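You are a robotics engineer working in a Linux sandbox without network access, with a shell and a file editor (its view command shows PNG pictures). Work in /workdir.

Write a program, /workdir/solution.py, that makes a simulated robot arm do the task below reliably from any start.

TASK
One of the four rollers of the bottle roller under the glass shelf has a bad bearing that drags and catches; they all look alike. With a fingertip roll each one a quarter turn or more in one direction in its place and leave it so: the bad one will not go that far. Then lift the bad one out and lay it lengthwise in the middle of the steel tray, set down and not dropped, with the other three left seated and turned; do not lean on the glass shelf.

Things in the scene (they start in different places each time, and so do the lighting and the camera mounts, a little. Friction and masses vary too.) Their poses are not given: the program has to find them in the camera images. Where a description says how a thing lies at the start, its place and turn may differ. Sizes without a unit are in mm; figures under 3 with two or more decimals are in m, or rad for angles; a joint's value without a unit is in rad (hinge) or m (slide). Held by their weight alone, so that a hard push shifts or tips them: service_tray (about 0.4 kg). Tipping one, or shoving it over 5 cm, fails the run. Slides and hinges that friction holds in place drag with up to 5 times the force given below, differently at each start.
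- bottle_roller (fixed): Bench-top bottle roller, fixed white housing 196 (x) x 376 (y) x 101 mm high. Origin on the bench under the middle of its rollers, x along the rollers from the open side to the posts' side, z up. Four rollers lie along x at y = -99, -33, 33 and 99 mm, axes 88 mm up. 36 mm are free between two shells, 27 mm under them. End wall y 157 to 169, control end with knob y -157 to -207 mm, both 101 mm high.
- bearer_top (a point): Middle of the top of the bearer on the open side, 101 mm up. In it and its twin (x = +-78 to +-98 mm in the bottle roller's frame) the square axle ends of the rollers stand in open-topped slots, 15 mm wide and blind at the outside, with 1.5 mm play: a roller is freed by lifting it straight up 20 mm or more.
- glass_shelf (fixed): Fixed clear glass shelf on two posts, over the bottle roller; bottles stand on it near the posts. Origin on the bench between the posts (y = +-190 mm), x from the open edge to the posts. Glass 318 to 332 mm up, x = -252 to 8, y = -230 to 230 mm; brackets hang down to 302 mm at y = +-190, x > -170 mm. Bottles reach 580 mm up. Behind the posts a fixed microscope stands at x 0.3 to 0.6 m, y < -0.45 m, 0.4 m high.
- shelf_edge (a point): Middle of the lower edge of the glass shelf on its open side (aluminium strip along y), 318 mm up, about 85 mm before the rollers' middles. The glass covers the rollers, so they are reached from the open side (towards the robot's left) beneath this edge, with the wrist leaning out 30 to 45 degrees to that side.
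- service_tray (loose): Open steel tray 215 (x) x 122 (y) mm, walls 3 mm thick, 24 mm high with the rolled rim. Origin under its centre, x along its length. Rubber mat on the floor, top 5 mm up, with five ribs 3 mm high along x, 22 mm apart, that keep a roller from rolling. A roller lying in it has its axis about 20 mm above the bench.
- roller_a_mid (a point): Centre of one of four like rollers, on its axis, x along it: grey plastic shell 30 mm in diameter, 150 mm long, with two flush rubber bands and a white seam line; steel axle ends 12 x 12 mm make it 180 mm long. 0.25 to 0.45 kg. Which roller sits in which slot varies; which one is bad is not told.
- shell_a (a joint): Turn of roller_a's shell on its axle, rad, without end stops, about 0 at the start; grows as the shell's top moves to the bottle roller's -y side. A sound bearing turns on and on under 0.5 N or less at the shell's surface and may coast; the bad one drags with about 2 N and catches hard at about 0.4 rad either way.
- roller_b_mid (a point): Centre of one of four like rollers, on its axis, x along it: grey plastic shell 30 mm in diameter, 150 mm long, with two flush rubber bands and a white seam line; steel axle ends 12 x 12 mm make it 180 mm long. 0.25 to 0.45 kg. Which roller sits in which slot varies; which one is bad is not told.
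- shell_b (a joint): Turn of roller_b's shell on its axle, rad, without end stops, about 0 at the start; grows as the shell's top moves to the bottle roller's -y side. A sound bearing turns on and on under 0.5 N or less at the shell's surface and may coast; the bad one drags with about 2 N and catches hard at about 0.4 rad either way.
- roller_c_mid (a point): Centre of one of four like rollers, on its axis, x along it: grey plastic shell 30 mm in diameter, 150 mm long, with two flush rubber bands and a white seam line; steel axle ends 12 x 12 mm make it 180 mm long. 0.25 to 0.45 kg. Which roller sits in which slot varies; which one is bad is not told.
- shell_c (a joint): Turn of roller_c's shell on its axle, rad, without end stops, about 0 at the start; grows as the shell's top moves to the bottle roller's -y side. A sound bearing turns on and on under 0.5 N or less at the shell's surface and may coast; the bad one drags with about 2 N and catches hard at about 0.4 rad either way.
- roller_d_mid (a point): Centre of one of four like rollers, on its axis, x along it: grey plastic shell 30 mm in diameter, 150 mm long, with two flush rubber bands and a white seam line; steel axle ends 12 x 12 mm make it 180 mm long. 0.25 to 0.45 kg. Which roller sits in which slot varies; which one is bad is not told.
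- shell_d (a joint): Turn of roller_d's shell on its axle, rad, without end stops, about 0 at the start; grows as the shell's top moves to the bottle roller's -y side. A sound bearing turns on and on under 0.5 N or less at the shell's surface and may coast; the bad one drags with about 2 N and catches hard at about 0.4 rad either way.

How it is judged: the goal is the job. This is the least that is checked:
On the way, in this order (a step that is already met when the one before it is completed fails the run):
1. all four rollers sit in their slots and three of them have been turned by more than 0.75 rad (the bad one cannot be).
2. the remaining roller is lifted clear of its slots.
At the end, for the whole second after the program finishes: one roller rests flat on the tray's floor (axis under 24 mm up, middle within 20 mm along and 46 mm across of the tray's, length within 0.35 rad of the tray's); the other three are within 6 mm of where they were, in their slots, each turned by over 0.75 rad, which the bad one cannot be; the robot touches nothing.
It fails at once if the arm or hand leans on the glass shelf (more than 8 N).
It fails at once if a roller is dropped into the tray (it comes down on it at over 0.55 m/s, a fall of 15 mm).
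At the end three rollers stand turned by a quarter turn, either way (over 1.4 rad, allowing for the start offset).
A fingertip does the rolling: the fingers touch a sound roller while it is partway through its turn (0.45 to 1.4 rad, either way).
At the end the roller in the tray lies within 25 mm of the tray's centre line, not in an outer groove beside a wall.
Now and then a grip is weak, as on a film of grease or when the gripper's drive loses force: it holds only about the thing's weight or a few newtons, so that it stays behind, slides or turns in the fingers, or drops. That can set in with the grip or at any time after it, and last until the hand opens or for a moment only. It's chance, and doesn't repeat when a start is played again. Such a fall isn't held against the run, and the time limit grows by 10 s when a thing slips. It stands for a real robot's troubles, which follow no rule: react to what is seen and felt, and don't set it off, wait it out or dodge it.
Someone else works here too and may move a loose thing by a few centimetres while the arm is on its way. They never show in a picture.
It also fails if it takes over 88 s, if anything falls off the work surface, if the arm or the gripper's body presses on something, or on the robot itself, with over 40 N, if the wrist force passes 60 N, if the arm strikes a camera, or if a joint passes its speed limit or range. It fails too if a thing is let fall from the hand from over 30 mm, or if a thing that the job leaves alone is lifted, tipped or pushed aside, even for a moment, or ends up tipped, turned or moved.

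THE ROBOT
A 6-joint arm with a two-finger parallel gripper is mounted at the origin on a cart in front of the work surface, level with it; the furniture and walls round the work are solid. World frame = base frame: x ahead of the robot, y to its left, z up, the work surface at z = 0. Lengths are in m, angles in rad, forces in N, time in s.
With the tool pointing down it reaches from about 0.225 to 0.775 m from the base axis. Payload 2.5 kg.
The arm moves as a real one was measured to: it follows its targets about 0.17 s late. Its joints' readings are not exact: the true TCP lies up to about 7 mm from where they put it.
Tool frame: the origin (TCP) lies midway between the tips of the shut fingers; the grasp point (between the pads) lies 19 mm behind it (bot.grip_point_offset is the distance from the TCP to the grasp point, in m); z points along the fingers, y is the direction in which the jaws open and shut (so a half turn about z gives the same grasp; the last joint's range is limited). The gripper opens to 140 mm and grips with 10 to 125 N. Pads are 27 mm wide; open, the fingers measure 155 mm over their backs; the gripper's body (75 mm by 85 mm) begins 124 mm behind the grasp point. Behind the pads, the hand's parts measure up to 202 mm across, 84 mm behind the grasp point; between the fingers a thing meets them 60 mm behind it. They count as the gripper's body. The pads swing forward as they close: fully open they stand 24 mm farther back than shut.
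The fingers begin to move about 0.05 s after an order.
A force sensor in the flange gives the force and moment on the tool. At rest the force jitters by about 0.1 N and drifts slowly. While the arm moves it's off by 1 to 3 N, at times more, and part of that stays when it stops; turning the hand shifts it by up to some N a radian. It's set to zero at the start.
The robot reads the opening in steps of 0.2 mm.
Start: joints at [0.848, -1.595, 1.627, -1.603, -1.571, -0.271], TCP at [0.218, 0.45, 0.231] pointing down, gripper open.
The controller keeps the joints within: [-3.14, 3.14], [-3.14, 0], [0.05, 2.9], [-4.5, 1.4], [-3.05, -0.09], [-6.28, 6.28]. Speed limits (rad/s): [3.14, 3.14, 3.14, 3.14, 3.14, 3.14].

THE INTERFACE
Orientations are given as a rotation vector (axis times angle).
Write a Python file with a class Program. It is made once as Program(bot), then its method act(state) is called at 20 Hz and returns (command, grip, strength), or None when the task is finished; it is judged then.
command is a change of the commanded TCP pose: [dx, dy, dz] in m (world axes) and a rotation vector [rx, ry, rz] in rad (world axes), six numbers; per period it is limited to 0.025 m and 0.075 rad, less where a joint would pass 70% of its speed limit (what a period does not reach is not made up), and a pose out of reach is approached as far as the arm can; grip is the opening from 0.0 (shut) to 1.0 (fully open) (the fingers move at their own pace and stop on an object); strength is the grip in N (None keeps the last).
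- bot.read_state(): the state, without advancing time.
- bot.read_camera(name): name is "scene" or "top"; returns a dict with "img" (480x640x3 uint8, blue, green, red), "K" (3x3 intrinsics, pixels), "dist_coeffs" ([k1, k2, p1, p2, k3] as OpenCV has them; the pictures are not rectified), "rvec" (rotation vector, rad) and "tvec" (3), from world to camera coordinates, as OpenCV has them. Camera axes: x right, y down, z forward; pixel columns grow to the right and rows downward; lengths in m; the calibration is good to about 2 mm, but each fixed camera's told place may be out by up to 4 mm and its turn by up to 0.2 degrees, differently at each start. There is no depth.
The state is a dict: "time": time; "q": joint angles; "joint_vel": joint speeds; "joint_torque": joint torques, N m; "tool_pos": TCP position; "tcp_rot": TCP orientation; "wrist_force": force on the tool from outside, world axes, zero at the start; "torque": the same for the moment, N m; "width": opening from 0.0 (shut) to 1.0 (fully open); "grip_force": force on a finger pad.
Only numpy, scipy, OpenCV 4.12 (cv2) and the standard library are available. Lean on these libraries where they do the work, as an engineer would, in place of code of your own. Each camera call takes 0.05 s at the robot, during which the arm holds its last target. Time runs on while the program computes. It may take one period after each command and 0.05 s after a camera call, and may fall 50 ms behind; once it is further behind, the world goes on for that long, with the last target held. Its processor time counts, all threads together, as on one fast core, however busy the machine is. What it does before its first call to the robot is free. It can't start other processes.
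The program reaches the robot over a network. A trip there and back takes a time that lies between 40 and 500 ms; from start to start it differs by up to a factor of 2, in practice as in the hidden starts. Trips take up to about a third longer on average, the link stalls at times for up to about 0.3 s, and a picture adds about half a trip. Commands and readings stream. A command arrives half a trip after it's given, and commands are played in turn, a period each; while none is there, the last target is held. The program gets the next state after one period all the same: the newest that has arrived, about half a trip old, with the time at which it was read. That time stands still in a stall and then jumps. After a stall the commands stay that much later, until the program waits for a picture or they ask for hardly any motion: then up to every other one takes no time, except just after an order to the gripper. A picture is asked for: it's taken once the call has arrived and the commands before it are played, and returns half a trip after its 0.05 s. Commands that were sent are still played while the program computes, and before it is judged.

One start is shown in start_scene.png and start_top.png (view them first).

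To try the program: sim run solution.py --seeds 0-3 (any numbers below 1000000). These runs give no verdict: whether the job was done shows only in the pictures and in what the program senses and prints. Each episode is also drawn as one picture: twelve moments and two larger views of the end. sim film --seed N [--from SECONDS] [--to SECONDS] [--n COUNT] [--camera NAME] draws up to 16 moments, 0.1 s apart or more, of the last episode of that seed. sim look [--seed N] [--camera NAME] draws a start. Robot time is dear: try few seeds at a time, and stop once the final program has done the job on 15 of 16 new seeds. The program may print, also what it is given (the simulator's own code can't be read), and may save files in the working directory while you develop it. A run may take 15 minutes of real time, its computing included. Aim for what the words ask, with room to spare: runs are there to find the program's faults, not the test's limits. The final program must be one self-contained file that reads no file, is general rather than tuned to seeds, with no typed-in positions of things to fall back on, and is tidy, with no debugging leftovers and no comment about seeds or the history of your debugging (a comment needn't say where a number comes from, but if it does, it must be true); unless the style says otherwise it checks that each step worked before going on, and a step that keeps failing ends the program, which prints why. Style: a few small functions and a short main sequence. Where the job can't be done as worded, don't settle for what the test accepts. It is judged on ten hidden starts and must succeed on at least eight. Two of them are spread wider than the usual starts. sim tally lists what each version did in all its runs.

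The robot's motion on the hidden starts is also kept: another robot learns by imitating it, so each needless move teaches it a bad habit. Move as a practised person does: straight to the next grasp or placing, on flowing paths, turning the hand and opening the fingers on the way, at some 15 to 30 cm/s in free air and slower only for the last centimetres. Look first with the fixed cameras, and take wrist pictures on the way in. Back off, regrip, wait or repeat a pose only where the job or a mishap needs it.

View /workdir/start_scene.png

View /workdir/start_top.png

```bash
cd /workdir; ls -la; sim --help; sim run --help; sim look --help; sim film --help; nproc; python3 -V
```

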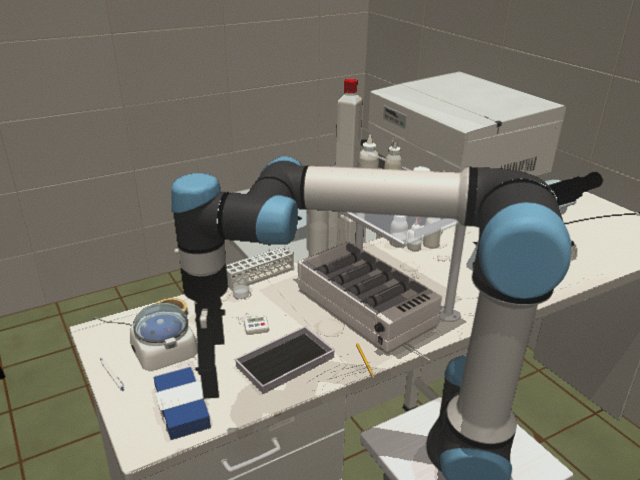

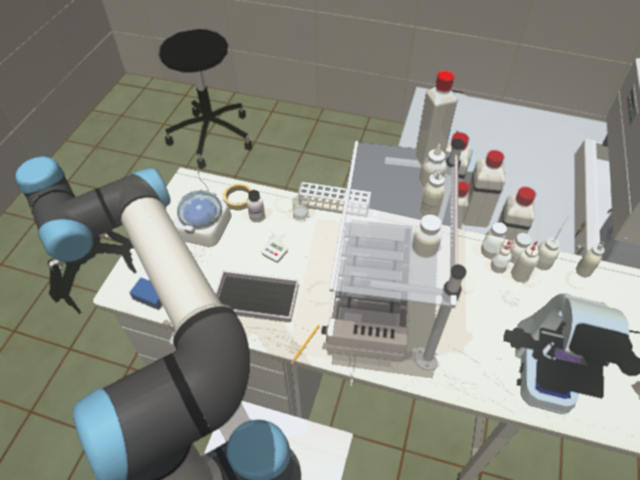

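```text
total 872
drwxr-xr-x  3 agent agent   4096 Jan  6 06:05 .
drwxr-xr-x 23 root  root    4096 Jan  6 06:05 ..
drwxr-xr-x  2 agent agent   4096 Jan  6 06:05 pics
-rw-r--r--  1 agent agent 488496 Jan  1  1970 start_scene.png
-rw-r--r--  1 agent agent 385941 Jan  1  1970 start_top.png
usage: sim [-h] {run,look,film,tally} ...

positional arguments:
  {run,look,film,tally}

options:
  -h, --help            show this help message and exit
usage: sim run [-h] [--seeds SEEDS] [--film] program

positional arguments:
  program

options:
  -h, --help     show this help message and exit
  --seeds SEEDS
  --film
usage: sim look [-h] [--seed SEED] [--camera CAMERA]

options:
  -h, --help       show this help message and exit
  --seed SEED
  --camera CAMERA
usage: sim film [-h] [--seed SEED] [--from START] [--to STOP] [--n N]
                [--camera CAMERA]

options:
  -h, --help       show this help message and exit
  --seed SEED
  --from START
  --to STOP
  --n N
  --camera CAMERA
4
Python 3.13.15
```

```bash
cd /workdir; mkdir -p d; cat > grab.py <<'E'
import numpy as np, pickle, os, glob
class Program:
    def __init__(s,bot):
        n=len(glob.glob('/workdir/d/g*.pkl'))
        st=bot.read_state()
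        d={c:bot.read_camera(c) for c in('scene','top')}
        d['st']=st
        print(n,st,bot.read_state()['time'],bot.grip_point_offset,[x for x in dir(bot) if x[0]!='_'])
        for c in('scene','top'): print({k:v for k,v in d[c].items() if k!='img'})
        pickle.dump(d,open('/workdir/d/g%02d.pkl'%n,'wb'))
    def act(s,st): return None
E
time sim run grab.py --seeds 0-1; ls d pics; sim look --seed 2; sim tally; python3 -c "import matplotlib, mujoco"; pip list 2>/dev/null
```

```text
seed 0: ran (1.55 s)
  peaks (forces smoothed over 0.04 s; joint_speed as a share of its limit): {'wrist_N': 0.05, 'joint_speed': 0.0}
  printed:
    0 {'time': 0.0, 'q': array([ 0.847692, -1.5945  ,  1.627212, -1.6035  , -1.5708  , -0.27132 ]), 'joint_vel': array([ 0.00096488, -0.00041782, -0.00141936, -0.00148993, -0.00066895,
           -0.00025468]), 'joint_torque': array([ 1.59860616e-02, -2.27473271e+01, -2.36775647e+01, -2.63899173e+00,
            3.74357667e-05,  8.72867909e-03]), 'tool_pos': array([0.2182915 , 0.44983681, 0.23119296]), 'tcp_rot': array([ 2.66254949e+00,  1.66745243e+00, -1.09004136e-05]), 'wrist_force': array([0., 0., 0.]), 'torque': array([-5.09248747e-05, -7.16529256e-04,  4.33435999e-04]), 'grip_force': 0.0, 'width': 1.0003499999999999} 0.225 0.0188 ['MotionError', 'grip_point_offset', 'read_camera', 'read_state']
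    {'K': array([[610.50292346,   0.        , 315.40239568],
           [  0.        , 610.50292346, 254.23020359],
           [  0.        ,   0.        ,   1.        ]]), 'dist_coeffs': array([0.05493213, 0.        , 0.        , 0.        , 0.        ]), 'rvec': array([ 1.12693037, -2.10010944,  1.15870223]), 'tvec': array([0.29247112, 0.37665932, 1.3076083 ])}
    {'K': array([[528.44373795,   0.        , 322.33941601],
           [  0.        , 528.44373795, 244.42810295],
           [  0.        ,   0.        ,   1.        ]]), 'dist_coeffs': array([-0.06075622,  0.        ,  0.        ,  0.        ,  0.        ]), 'rvec': array([ 2.04510345, -1.52620969,  0.53877832]), 'tvec': array([-0.11359077,  0.53992368,  1.13359624])}
seed 1: ran (1.54 s)
  peaks (forces smoothed over 0.04 s; joint_speed as a share of its limit): {'wrist_N': 0.05, 'joint_speed': 0.0}
  printed:
    0 {'time': 0.0, 'q': array([ 0.847704, -1.5945  ,  1.6272  , -1.603512, -1.5708  , -0.271296]), 'joint_vel': array([-0.00026839,  0.00045156, -0.00115633, -0.00082191,  0.00276288,
            0.00130143]), 'joint_torque': array([ 2.06849252e-02, -2.27757411e+01, -2.36668403e+01, -2.63577381e+00,
            2.39817993e-02,  2.02396100e-02]), 'tool_pos': array([0.21829166, 0.44984573, 0.23120006]), 'tcp_rot': array([-2.66256369e+00, -1.66743909e+00, -2.52439708e-05]), 'wrist_force': array([0., 0., 0.]), 'torque': array([0.00830498, 0.00553634, 0.00312941]), 'grip_force': 0.0, 'width': 1.0003499999999999} 0.225 0.0188 ['MotionError', 'grip_point_offset', 'read_camera', 'read_state']
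    {'K': array([[610.50292346,   0.        , 315.40239568],
           [  0.        , 610.50292346, 254.23020359],
           [  0.        ,   0.        ,   1.        ]]), 'dist_coeffs': array([0.05493213, 0.        , 0.        , 0.        , 0.        ]), 'rvec': array([ 1.17102898, -2.07525931,  1.1618856 ]), 'tvec': array([0.3245144 , 0.3941374 , 1.30114436])}
    {'K': array([[528.44373795,   0.        , 322.33941601],
           [  0.        , 528.44373795, 244.42810295],
           [  0.        ,   0.        ,   1.        ]]), 'dist_coeffs': array([-0.06075622,  0.        ,  0.        ,  0.        ,  0.        ]), 'rvec': array([ 2.03715612, -1.563332  ,  0.51258963]), 'tvec': array([-0.10930123,  0.51606585,  1.14341486])}
2 run
d:
g00.pkl

pics:
picture: /workdir/pics/look_1.png
version 1, grab.py: 2 runs, on seeds 0-1; peak wrist force 0 N, highest fall 0 mm, largest shift of a thing to be left alone 0 mm
The program as it stands hasn't run.

real	0m17.167s
user	0m0.058s
sys	0m0.022s
Traceback (most recent call last):
  File "<string>", line 1, in <module>
    import matplotlib, mujoco
ModuleNotFoundError: No module named 'matplotlib'
```

```bash
cd /workdir; rm d/*; cat > grab.py <<'E'
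import numpy as np, pickle
class Program:
    def __init__(s,bot):
        st=bot.read_state()
        d={c:bot.read_camera(c) for c in('scene','top')}
        n='%05d'%(abs(d['scene']['tvec'][0])*1e5)
        print(n,bot.read_state()['time'])
        pickle.dump(d,open('/workdir/d/g%s.pkl'%n,'wb'))
    def act(s,st): return None
E
time sim run grab.py --seeds 0-15 | grep -v peaks | paste - - -; ls d pics
```

View /workdir/pics/look_1.png

```text
seed 0: ran (1.55 s)	  printed:	    29247 0.225
seed 1: ran (1.54 s)	  printed:	    32451 0.225
seed 2: ran (1.55 s)	  printed:	    28615 0.225
seed 3: ran (1.53 s)	  printed:	    29786 0.2083
seed 4: ran (1.61 s)	  printed:	    30610 0.275
seed 5: ran (1.63 s)	  printed:	    32840 0.2917
seed 6: ran (1.57 s)	  printed:	    32639 0.2417
seed 7: ran (1.62 s)	  printed:	    29752 0.2917
seed 8: ran (1.56 s)	  printed:	    30029 0.2333
seed 9: ran (1.61 s)	  printed:	    29292 0.275
seed 10: ran (1.54 s)	  printed:	    29379 0.225
seed 11: ran (1.61 s)	  printed:	    30131 0.275
seed 12: ran (1.54 s)	  printed:	    29164 0.2167
seed 13: ran (1.57 s)	  printed:	    28418 0.2417
seed 14: ran (1.57 s)	  printed:	    31898 0.2417
seed 15: ran (1.55 s)	  printed:	    28693 0.225
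16 run		
d:
g28418.pkl
g28615.pkl
g28693.pkl
g29164.pkl
g29247.pkl
g29292.pkl
g29379.pkl
g29752.pkl
g29786.pkl
g30029.pkl
g30131.pkl
g30610.pkl
g31898.pkl
g32451.pkl
g32639.pkl
g32840.pkl

pics:
look_1.png

real	1m0.395s
user	0m0.065s
sys	0m0.025s
```

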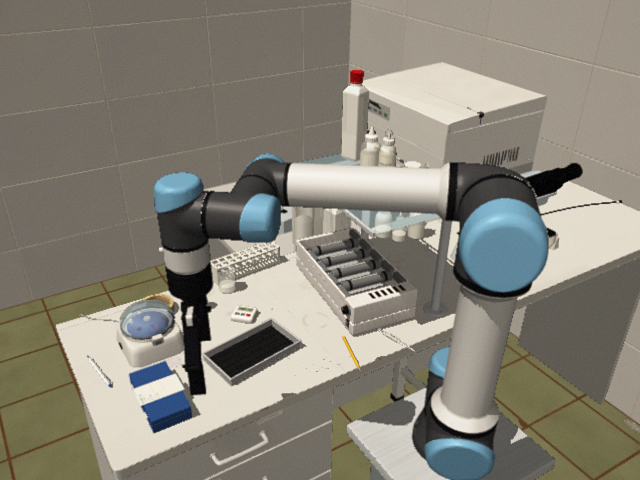

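```bash
cd /workdir; i=0; for n in 29247 32451 28615 29786 30610 32840 32639 29752 30029 29292 29379 30131 29164 28418 31898 28693; do mv d/g$n.pkl d/s$i.pkl; i=$((i+1)); done
cat > t1.py <<'E'
import pickle,cv2,numpy as np
D=[pickle.load(open(f'd/s{i}.pkl','rb')) for i in range(16)]
for c,(x0,y0,x1,y1) in dict(scene=(190,210,470,410),top=(190,190,470,390)).items():
    T=[cv2.resize(d[c]['img'][y0:y1,x0:x1],None,fx=1.6,fy=1.6,interpolation=cv2.INTER_CUBIC) for d in D]
    cv2.imwrite(f'pics/m_{c}.png',np.vstack([np.hstack(T[i:i+4]) for i in range(0,16,4)]))
    R=cv2.Rodrigues(D[0][c]['rvec'])[0]; print(-R.T@D[0][c]['tvec'])
cv2.imwrite('pics/z.png',np.vstack([cv2.resize(D[2]['scene']['img'][220:390,190:450],None,fx=5,fy=5,interpolation=cv2.INTER_CUBIC),cv2.resize(D[2]['top']['img'][200:370,190:450],None,fx=5,fy=5,interpolation=cv2.INTER_CUBIC)]))
E
python3 t1.py
```

View /workdir/pics/m_scene.png

View /workdir/pics/m_top.png

View /workdir/pics/z.png

```text
[-0.62705898  0.72288216  1.01068763]
[-0.2425741  -0.18517485  1.22324526]
```

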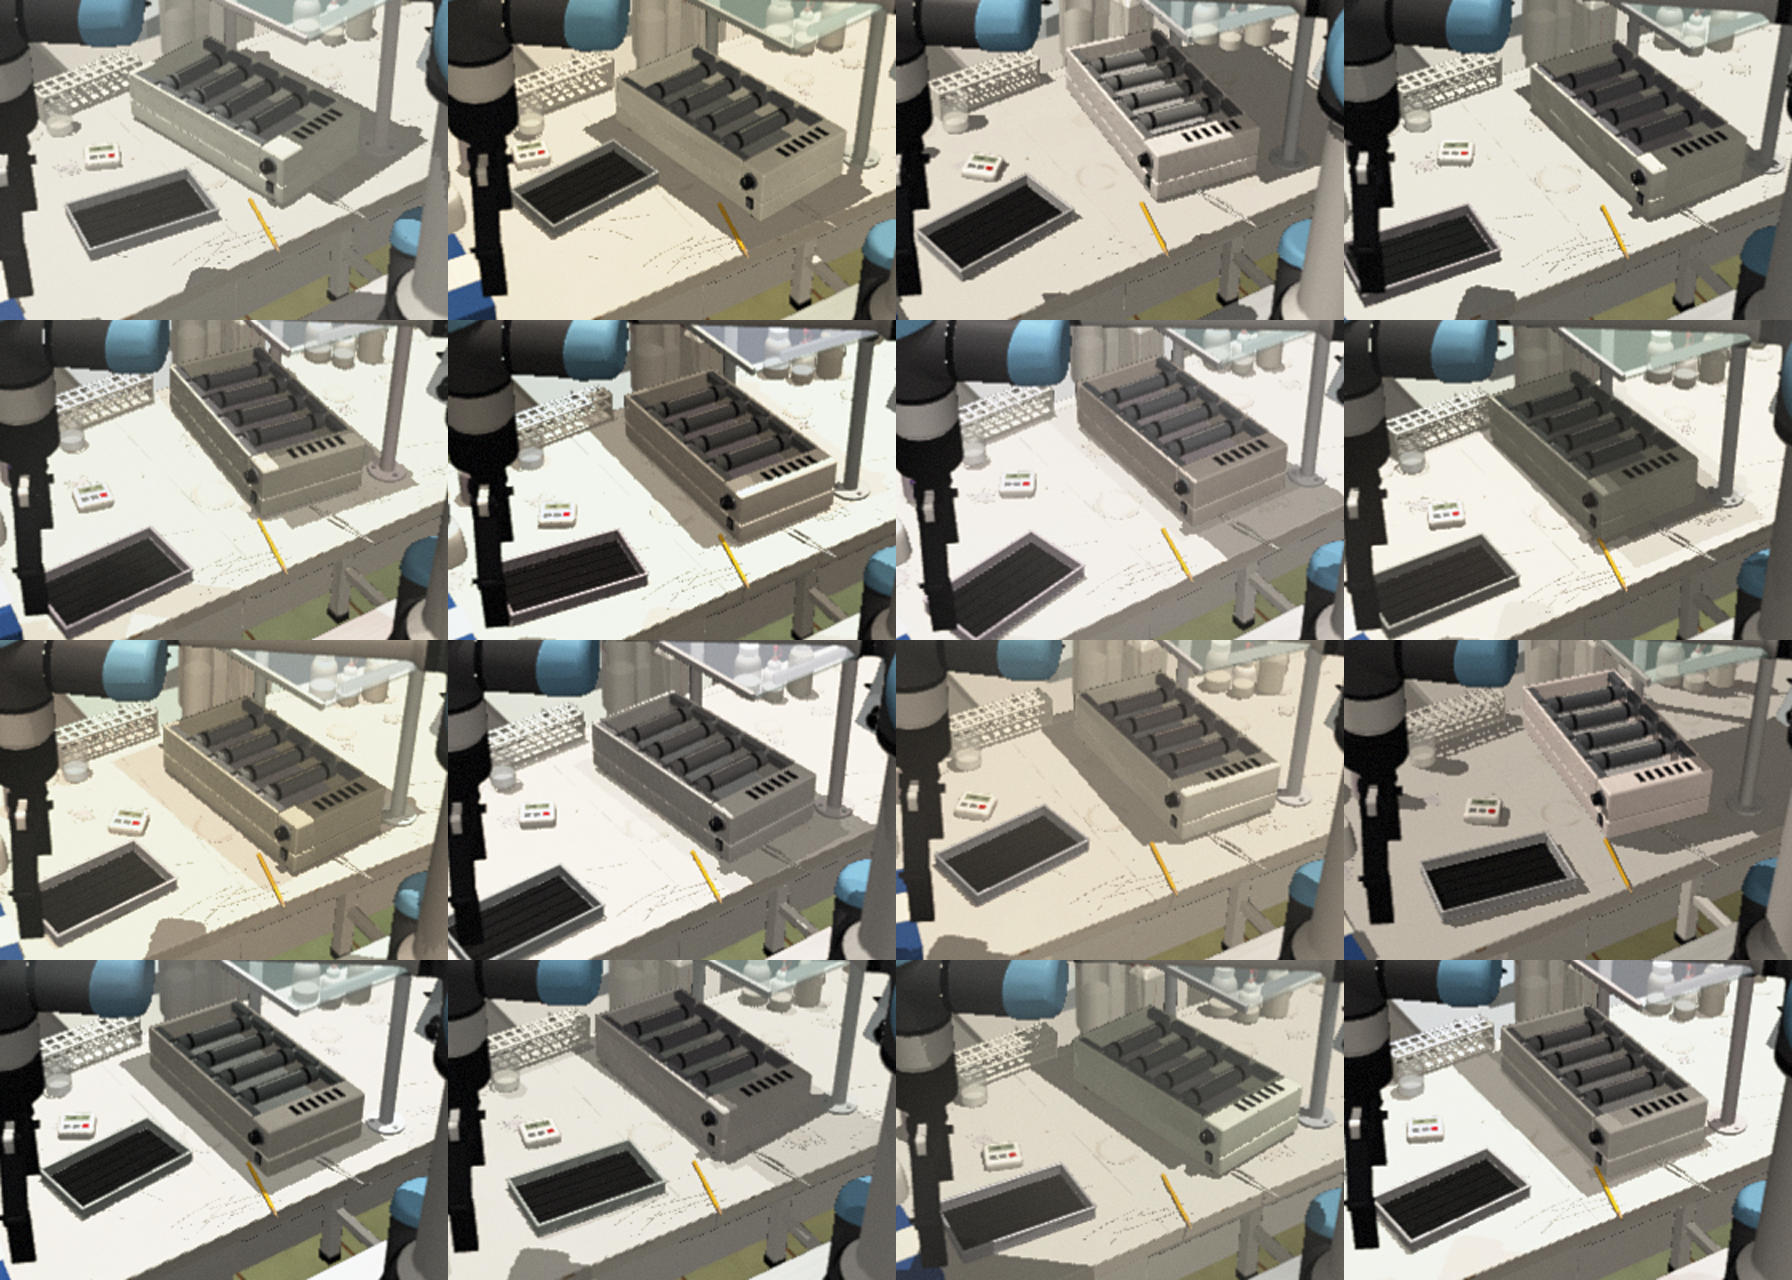

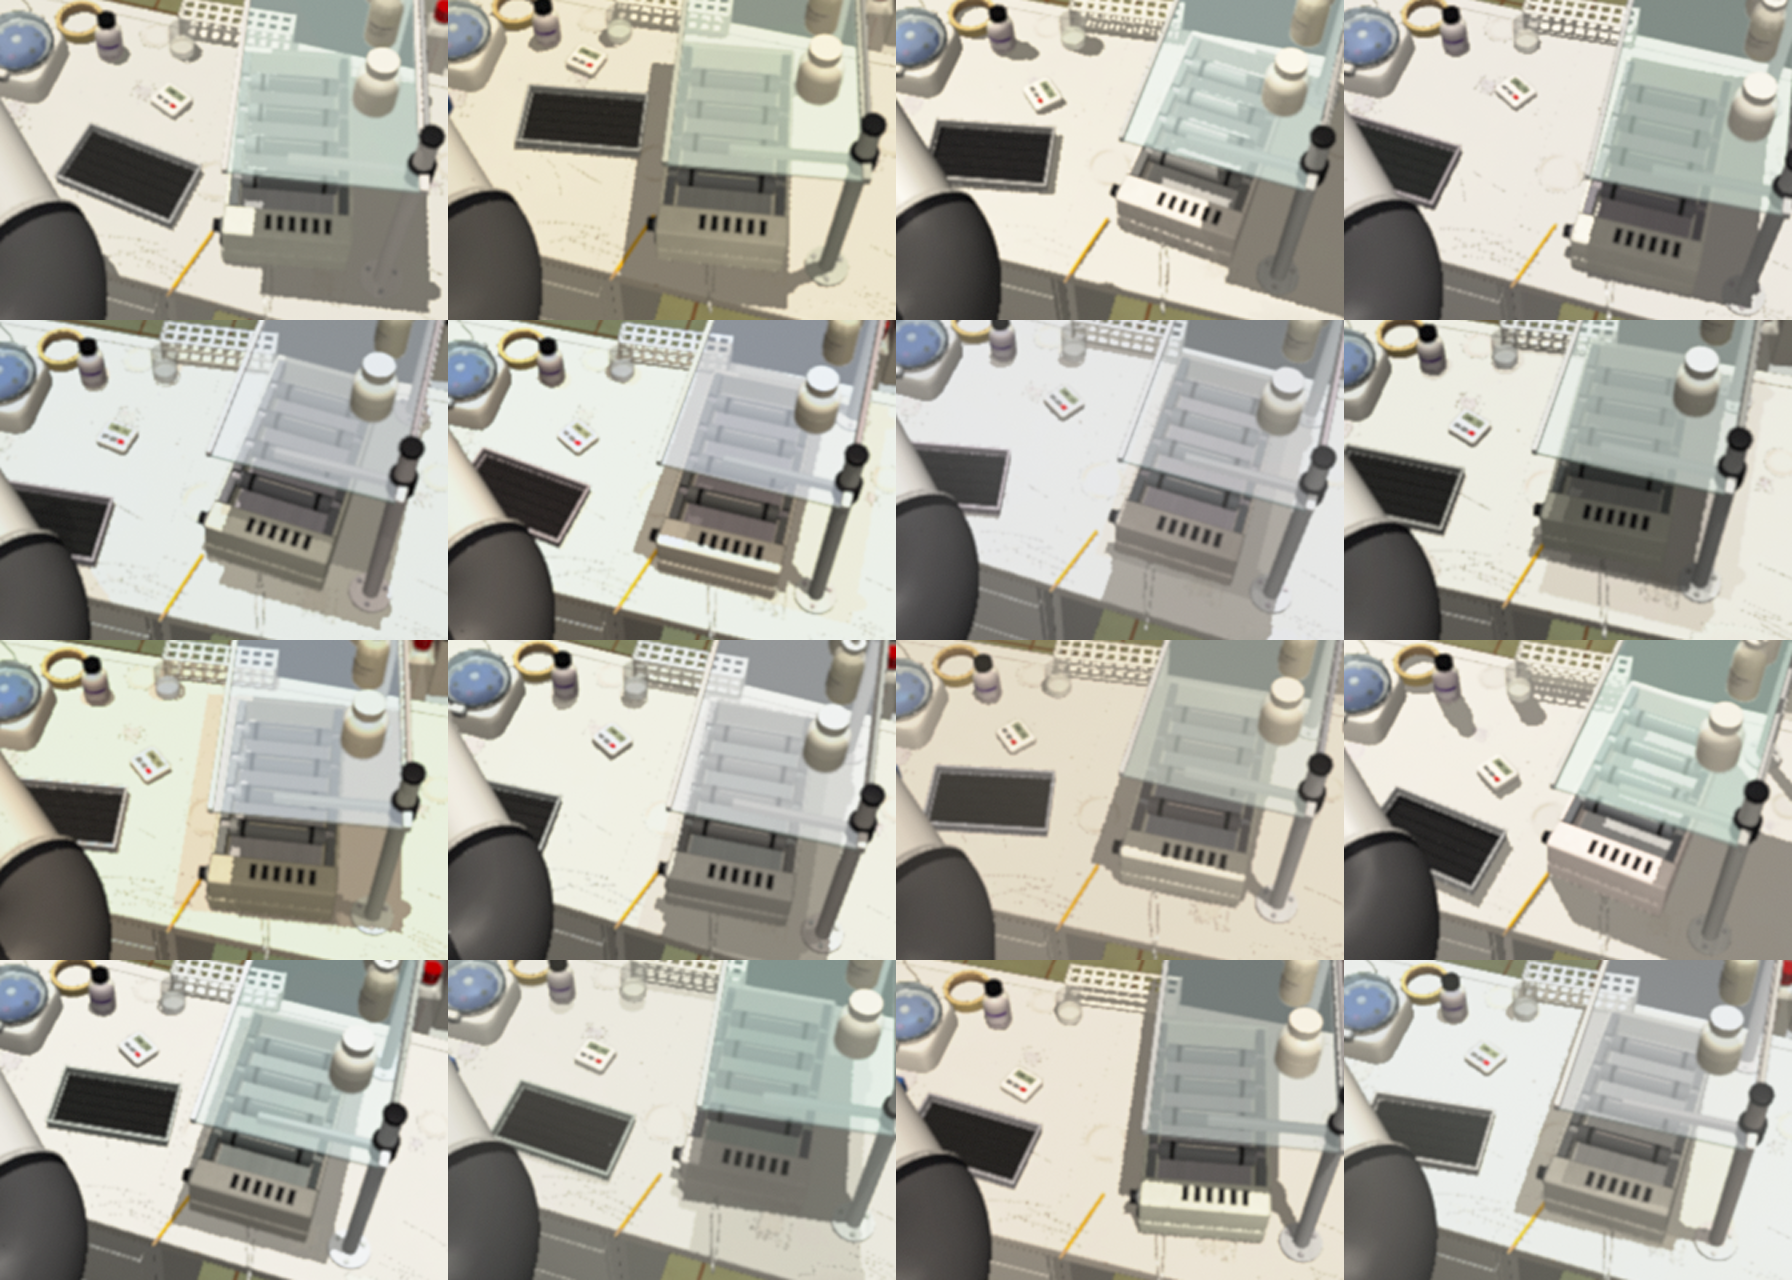

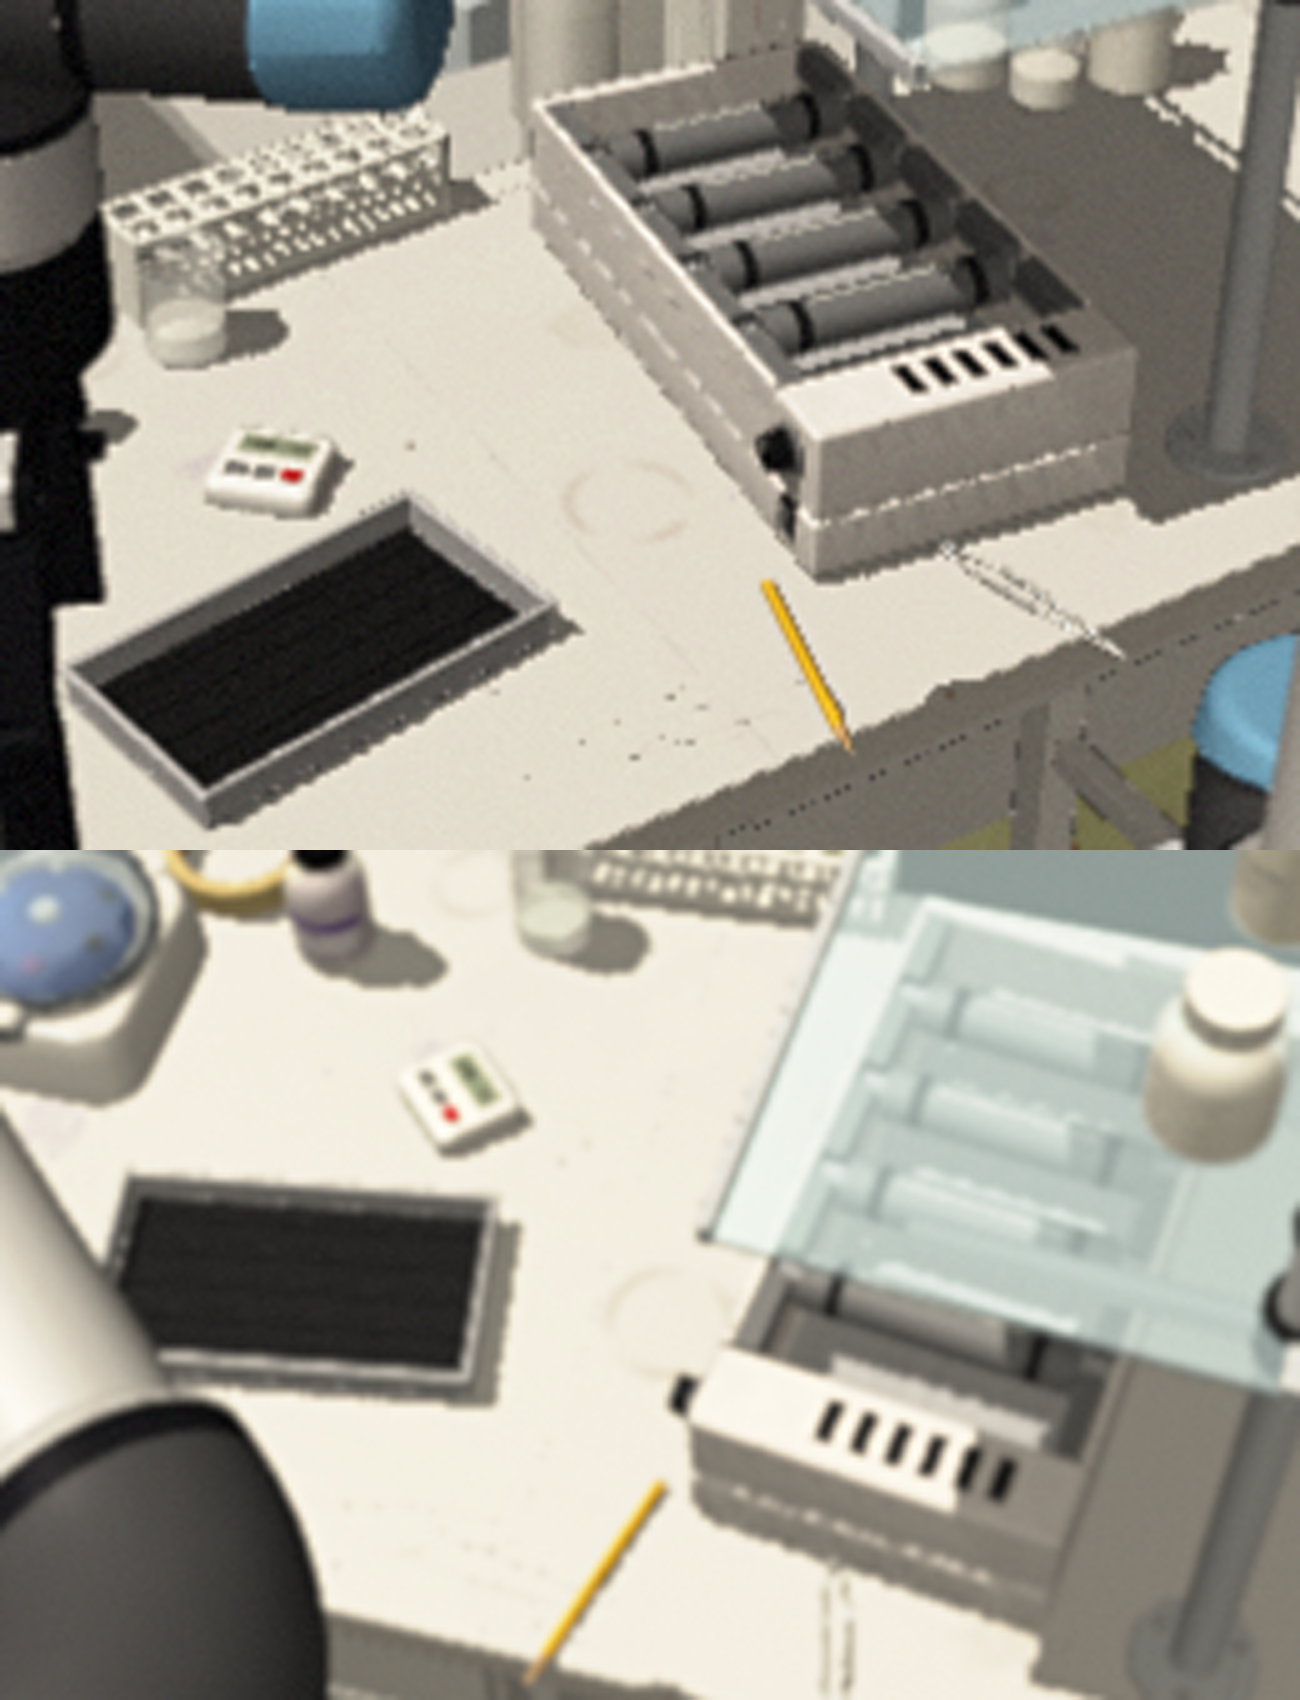

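```bash
cd /workdir; cat > v.py <<'E'
import pickle,cv2,numpy as np
def load(i): return pickle.load(open(f'd/s{i}.pkl','rb'))
def proj(c,P):
    P=np.asarray(P,float); R=cv2.Rodrigues(c['rvec'])[0]; Q=P@R.T+c['tvec']; u=Q[...,:2]/Q[...,2:]
    u=u*(1+c['dist_coeffs'][0]*(u**2).sum(-1,keepdims=True)); return u*c['K'][0,0]+c['K'][:2,2]
def W(pose,P):
    c,s=np.cos(pose[2]),np.sin(pose[2]); return P@np.array([[c,s,0],[-s,c,0],[0,0,1]])+[pose[0],pose[1],0]
def rect(c,pose,z,xr,yr,st):
    X,Y=np.meshgrid(np.arange(*xr,st),np.arange(yr[1],yr[0],-st)); u=proj(c,W(pose,np.dstack([X,Y,X*0+z]))).astype('f4')
    return cv2.remap(c['img'],u,None,cv2.INTER_CUBIC)
E
cat > t2.py <<'E'
from v import *
rows=[]
for i in (2,5):
    d=load(i); T=[]
    for c in('scene','top'):
        im=rect(d[c],(0.5,0,-np.pi/2),.101,(-.2,.2),(-.25,.25),.0005)
        for k in range(0,1000,100): cv2.line(im,(k,0),(k,1000),(0,255,0),1); cv2.line(im,(0,k),(800,k),(0,255,0),1)
        T.append(im)
    rows.append(np.hstack(T))
cv2.imwrite('pics/z.png',np.vstack(rows))
E
python3 t2.py
```

View /workdir/pics/z.png

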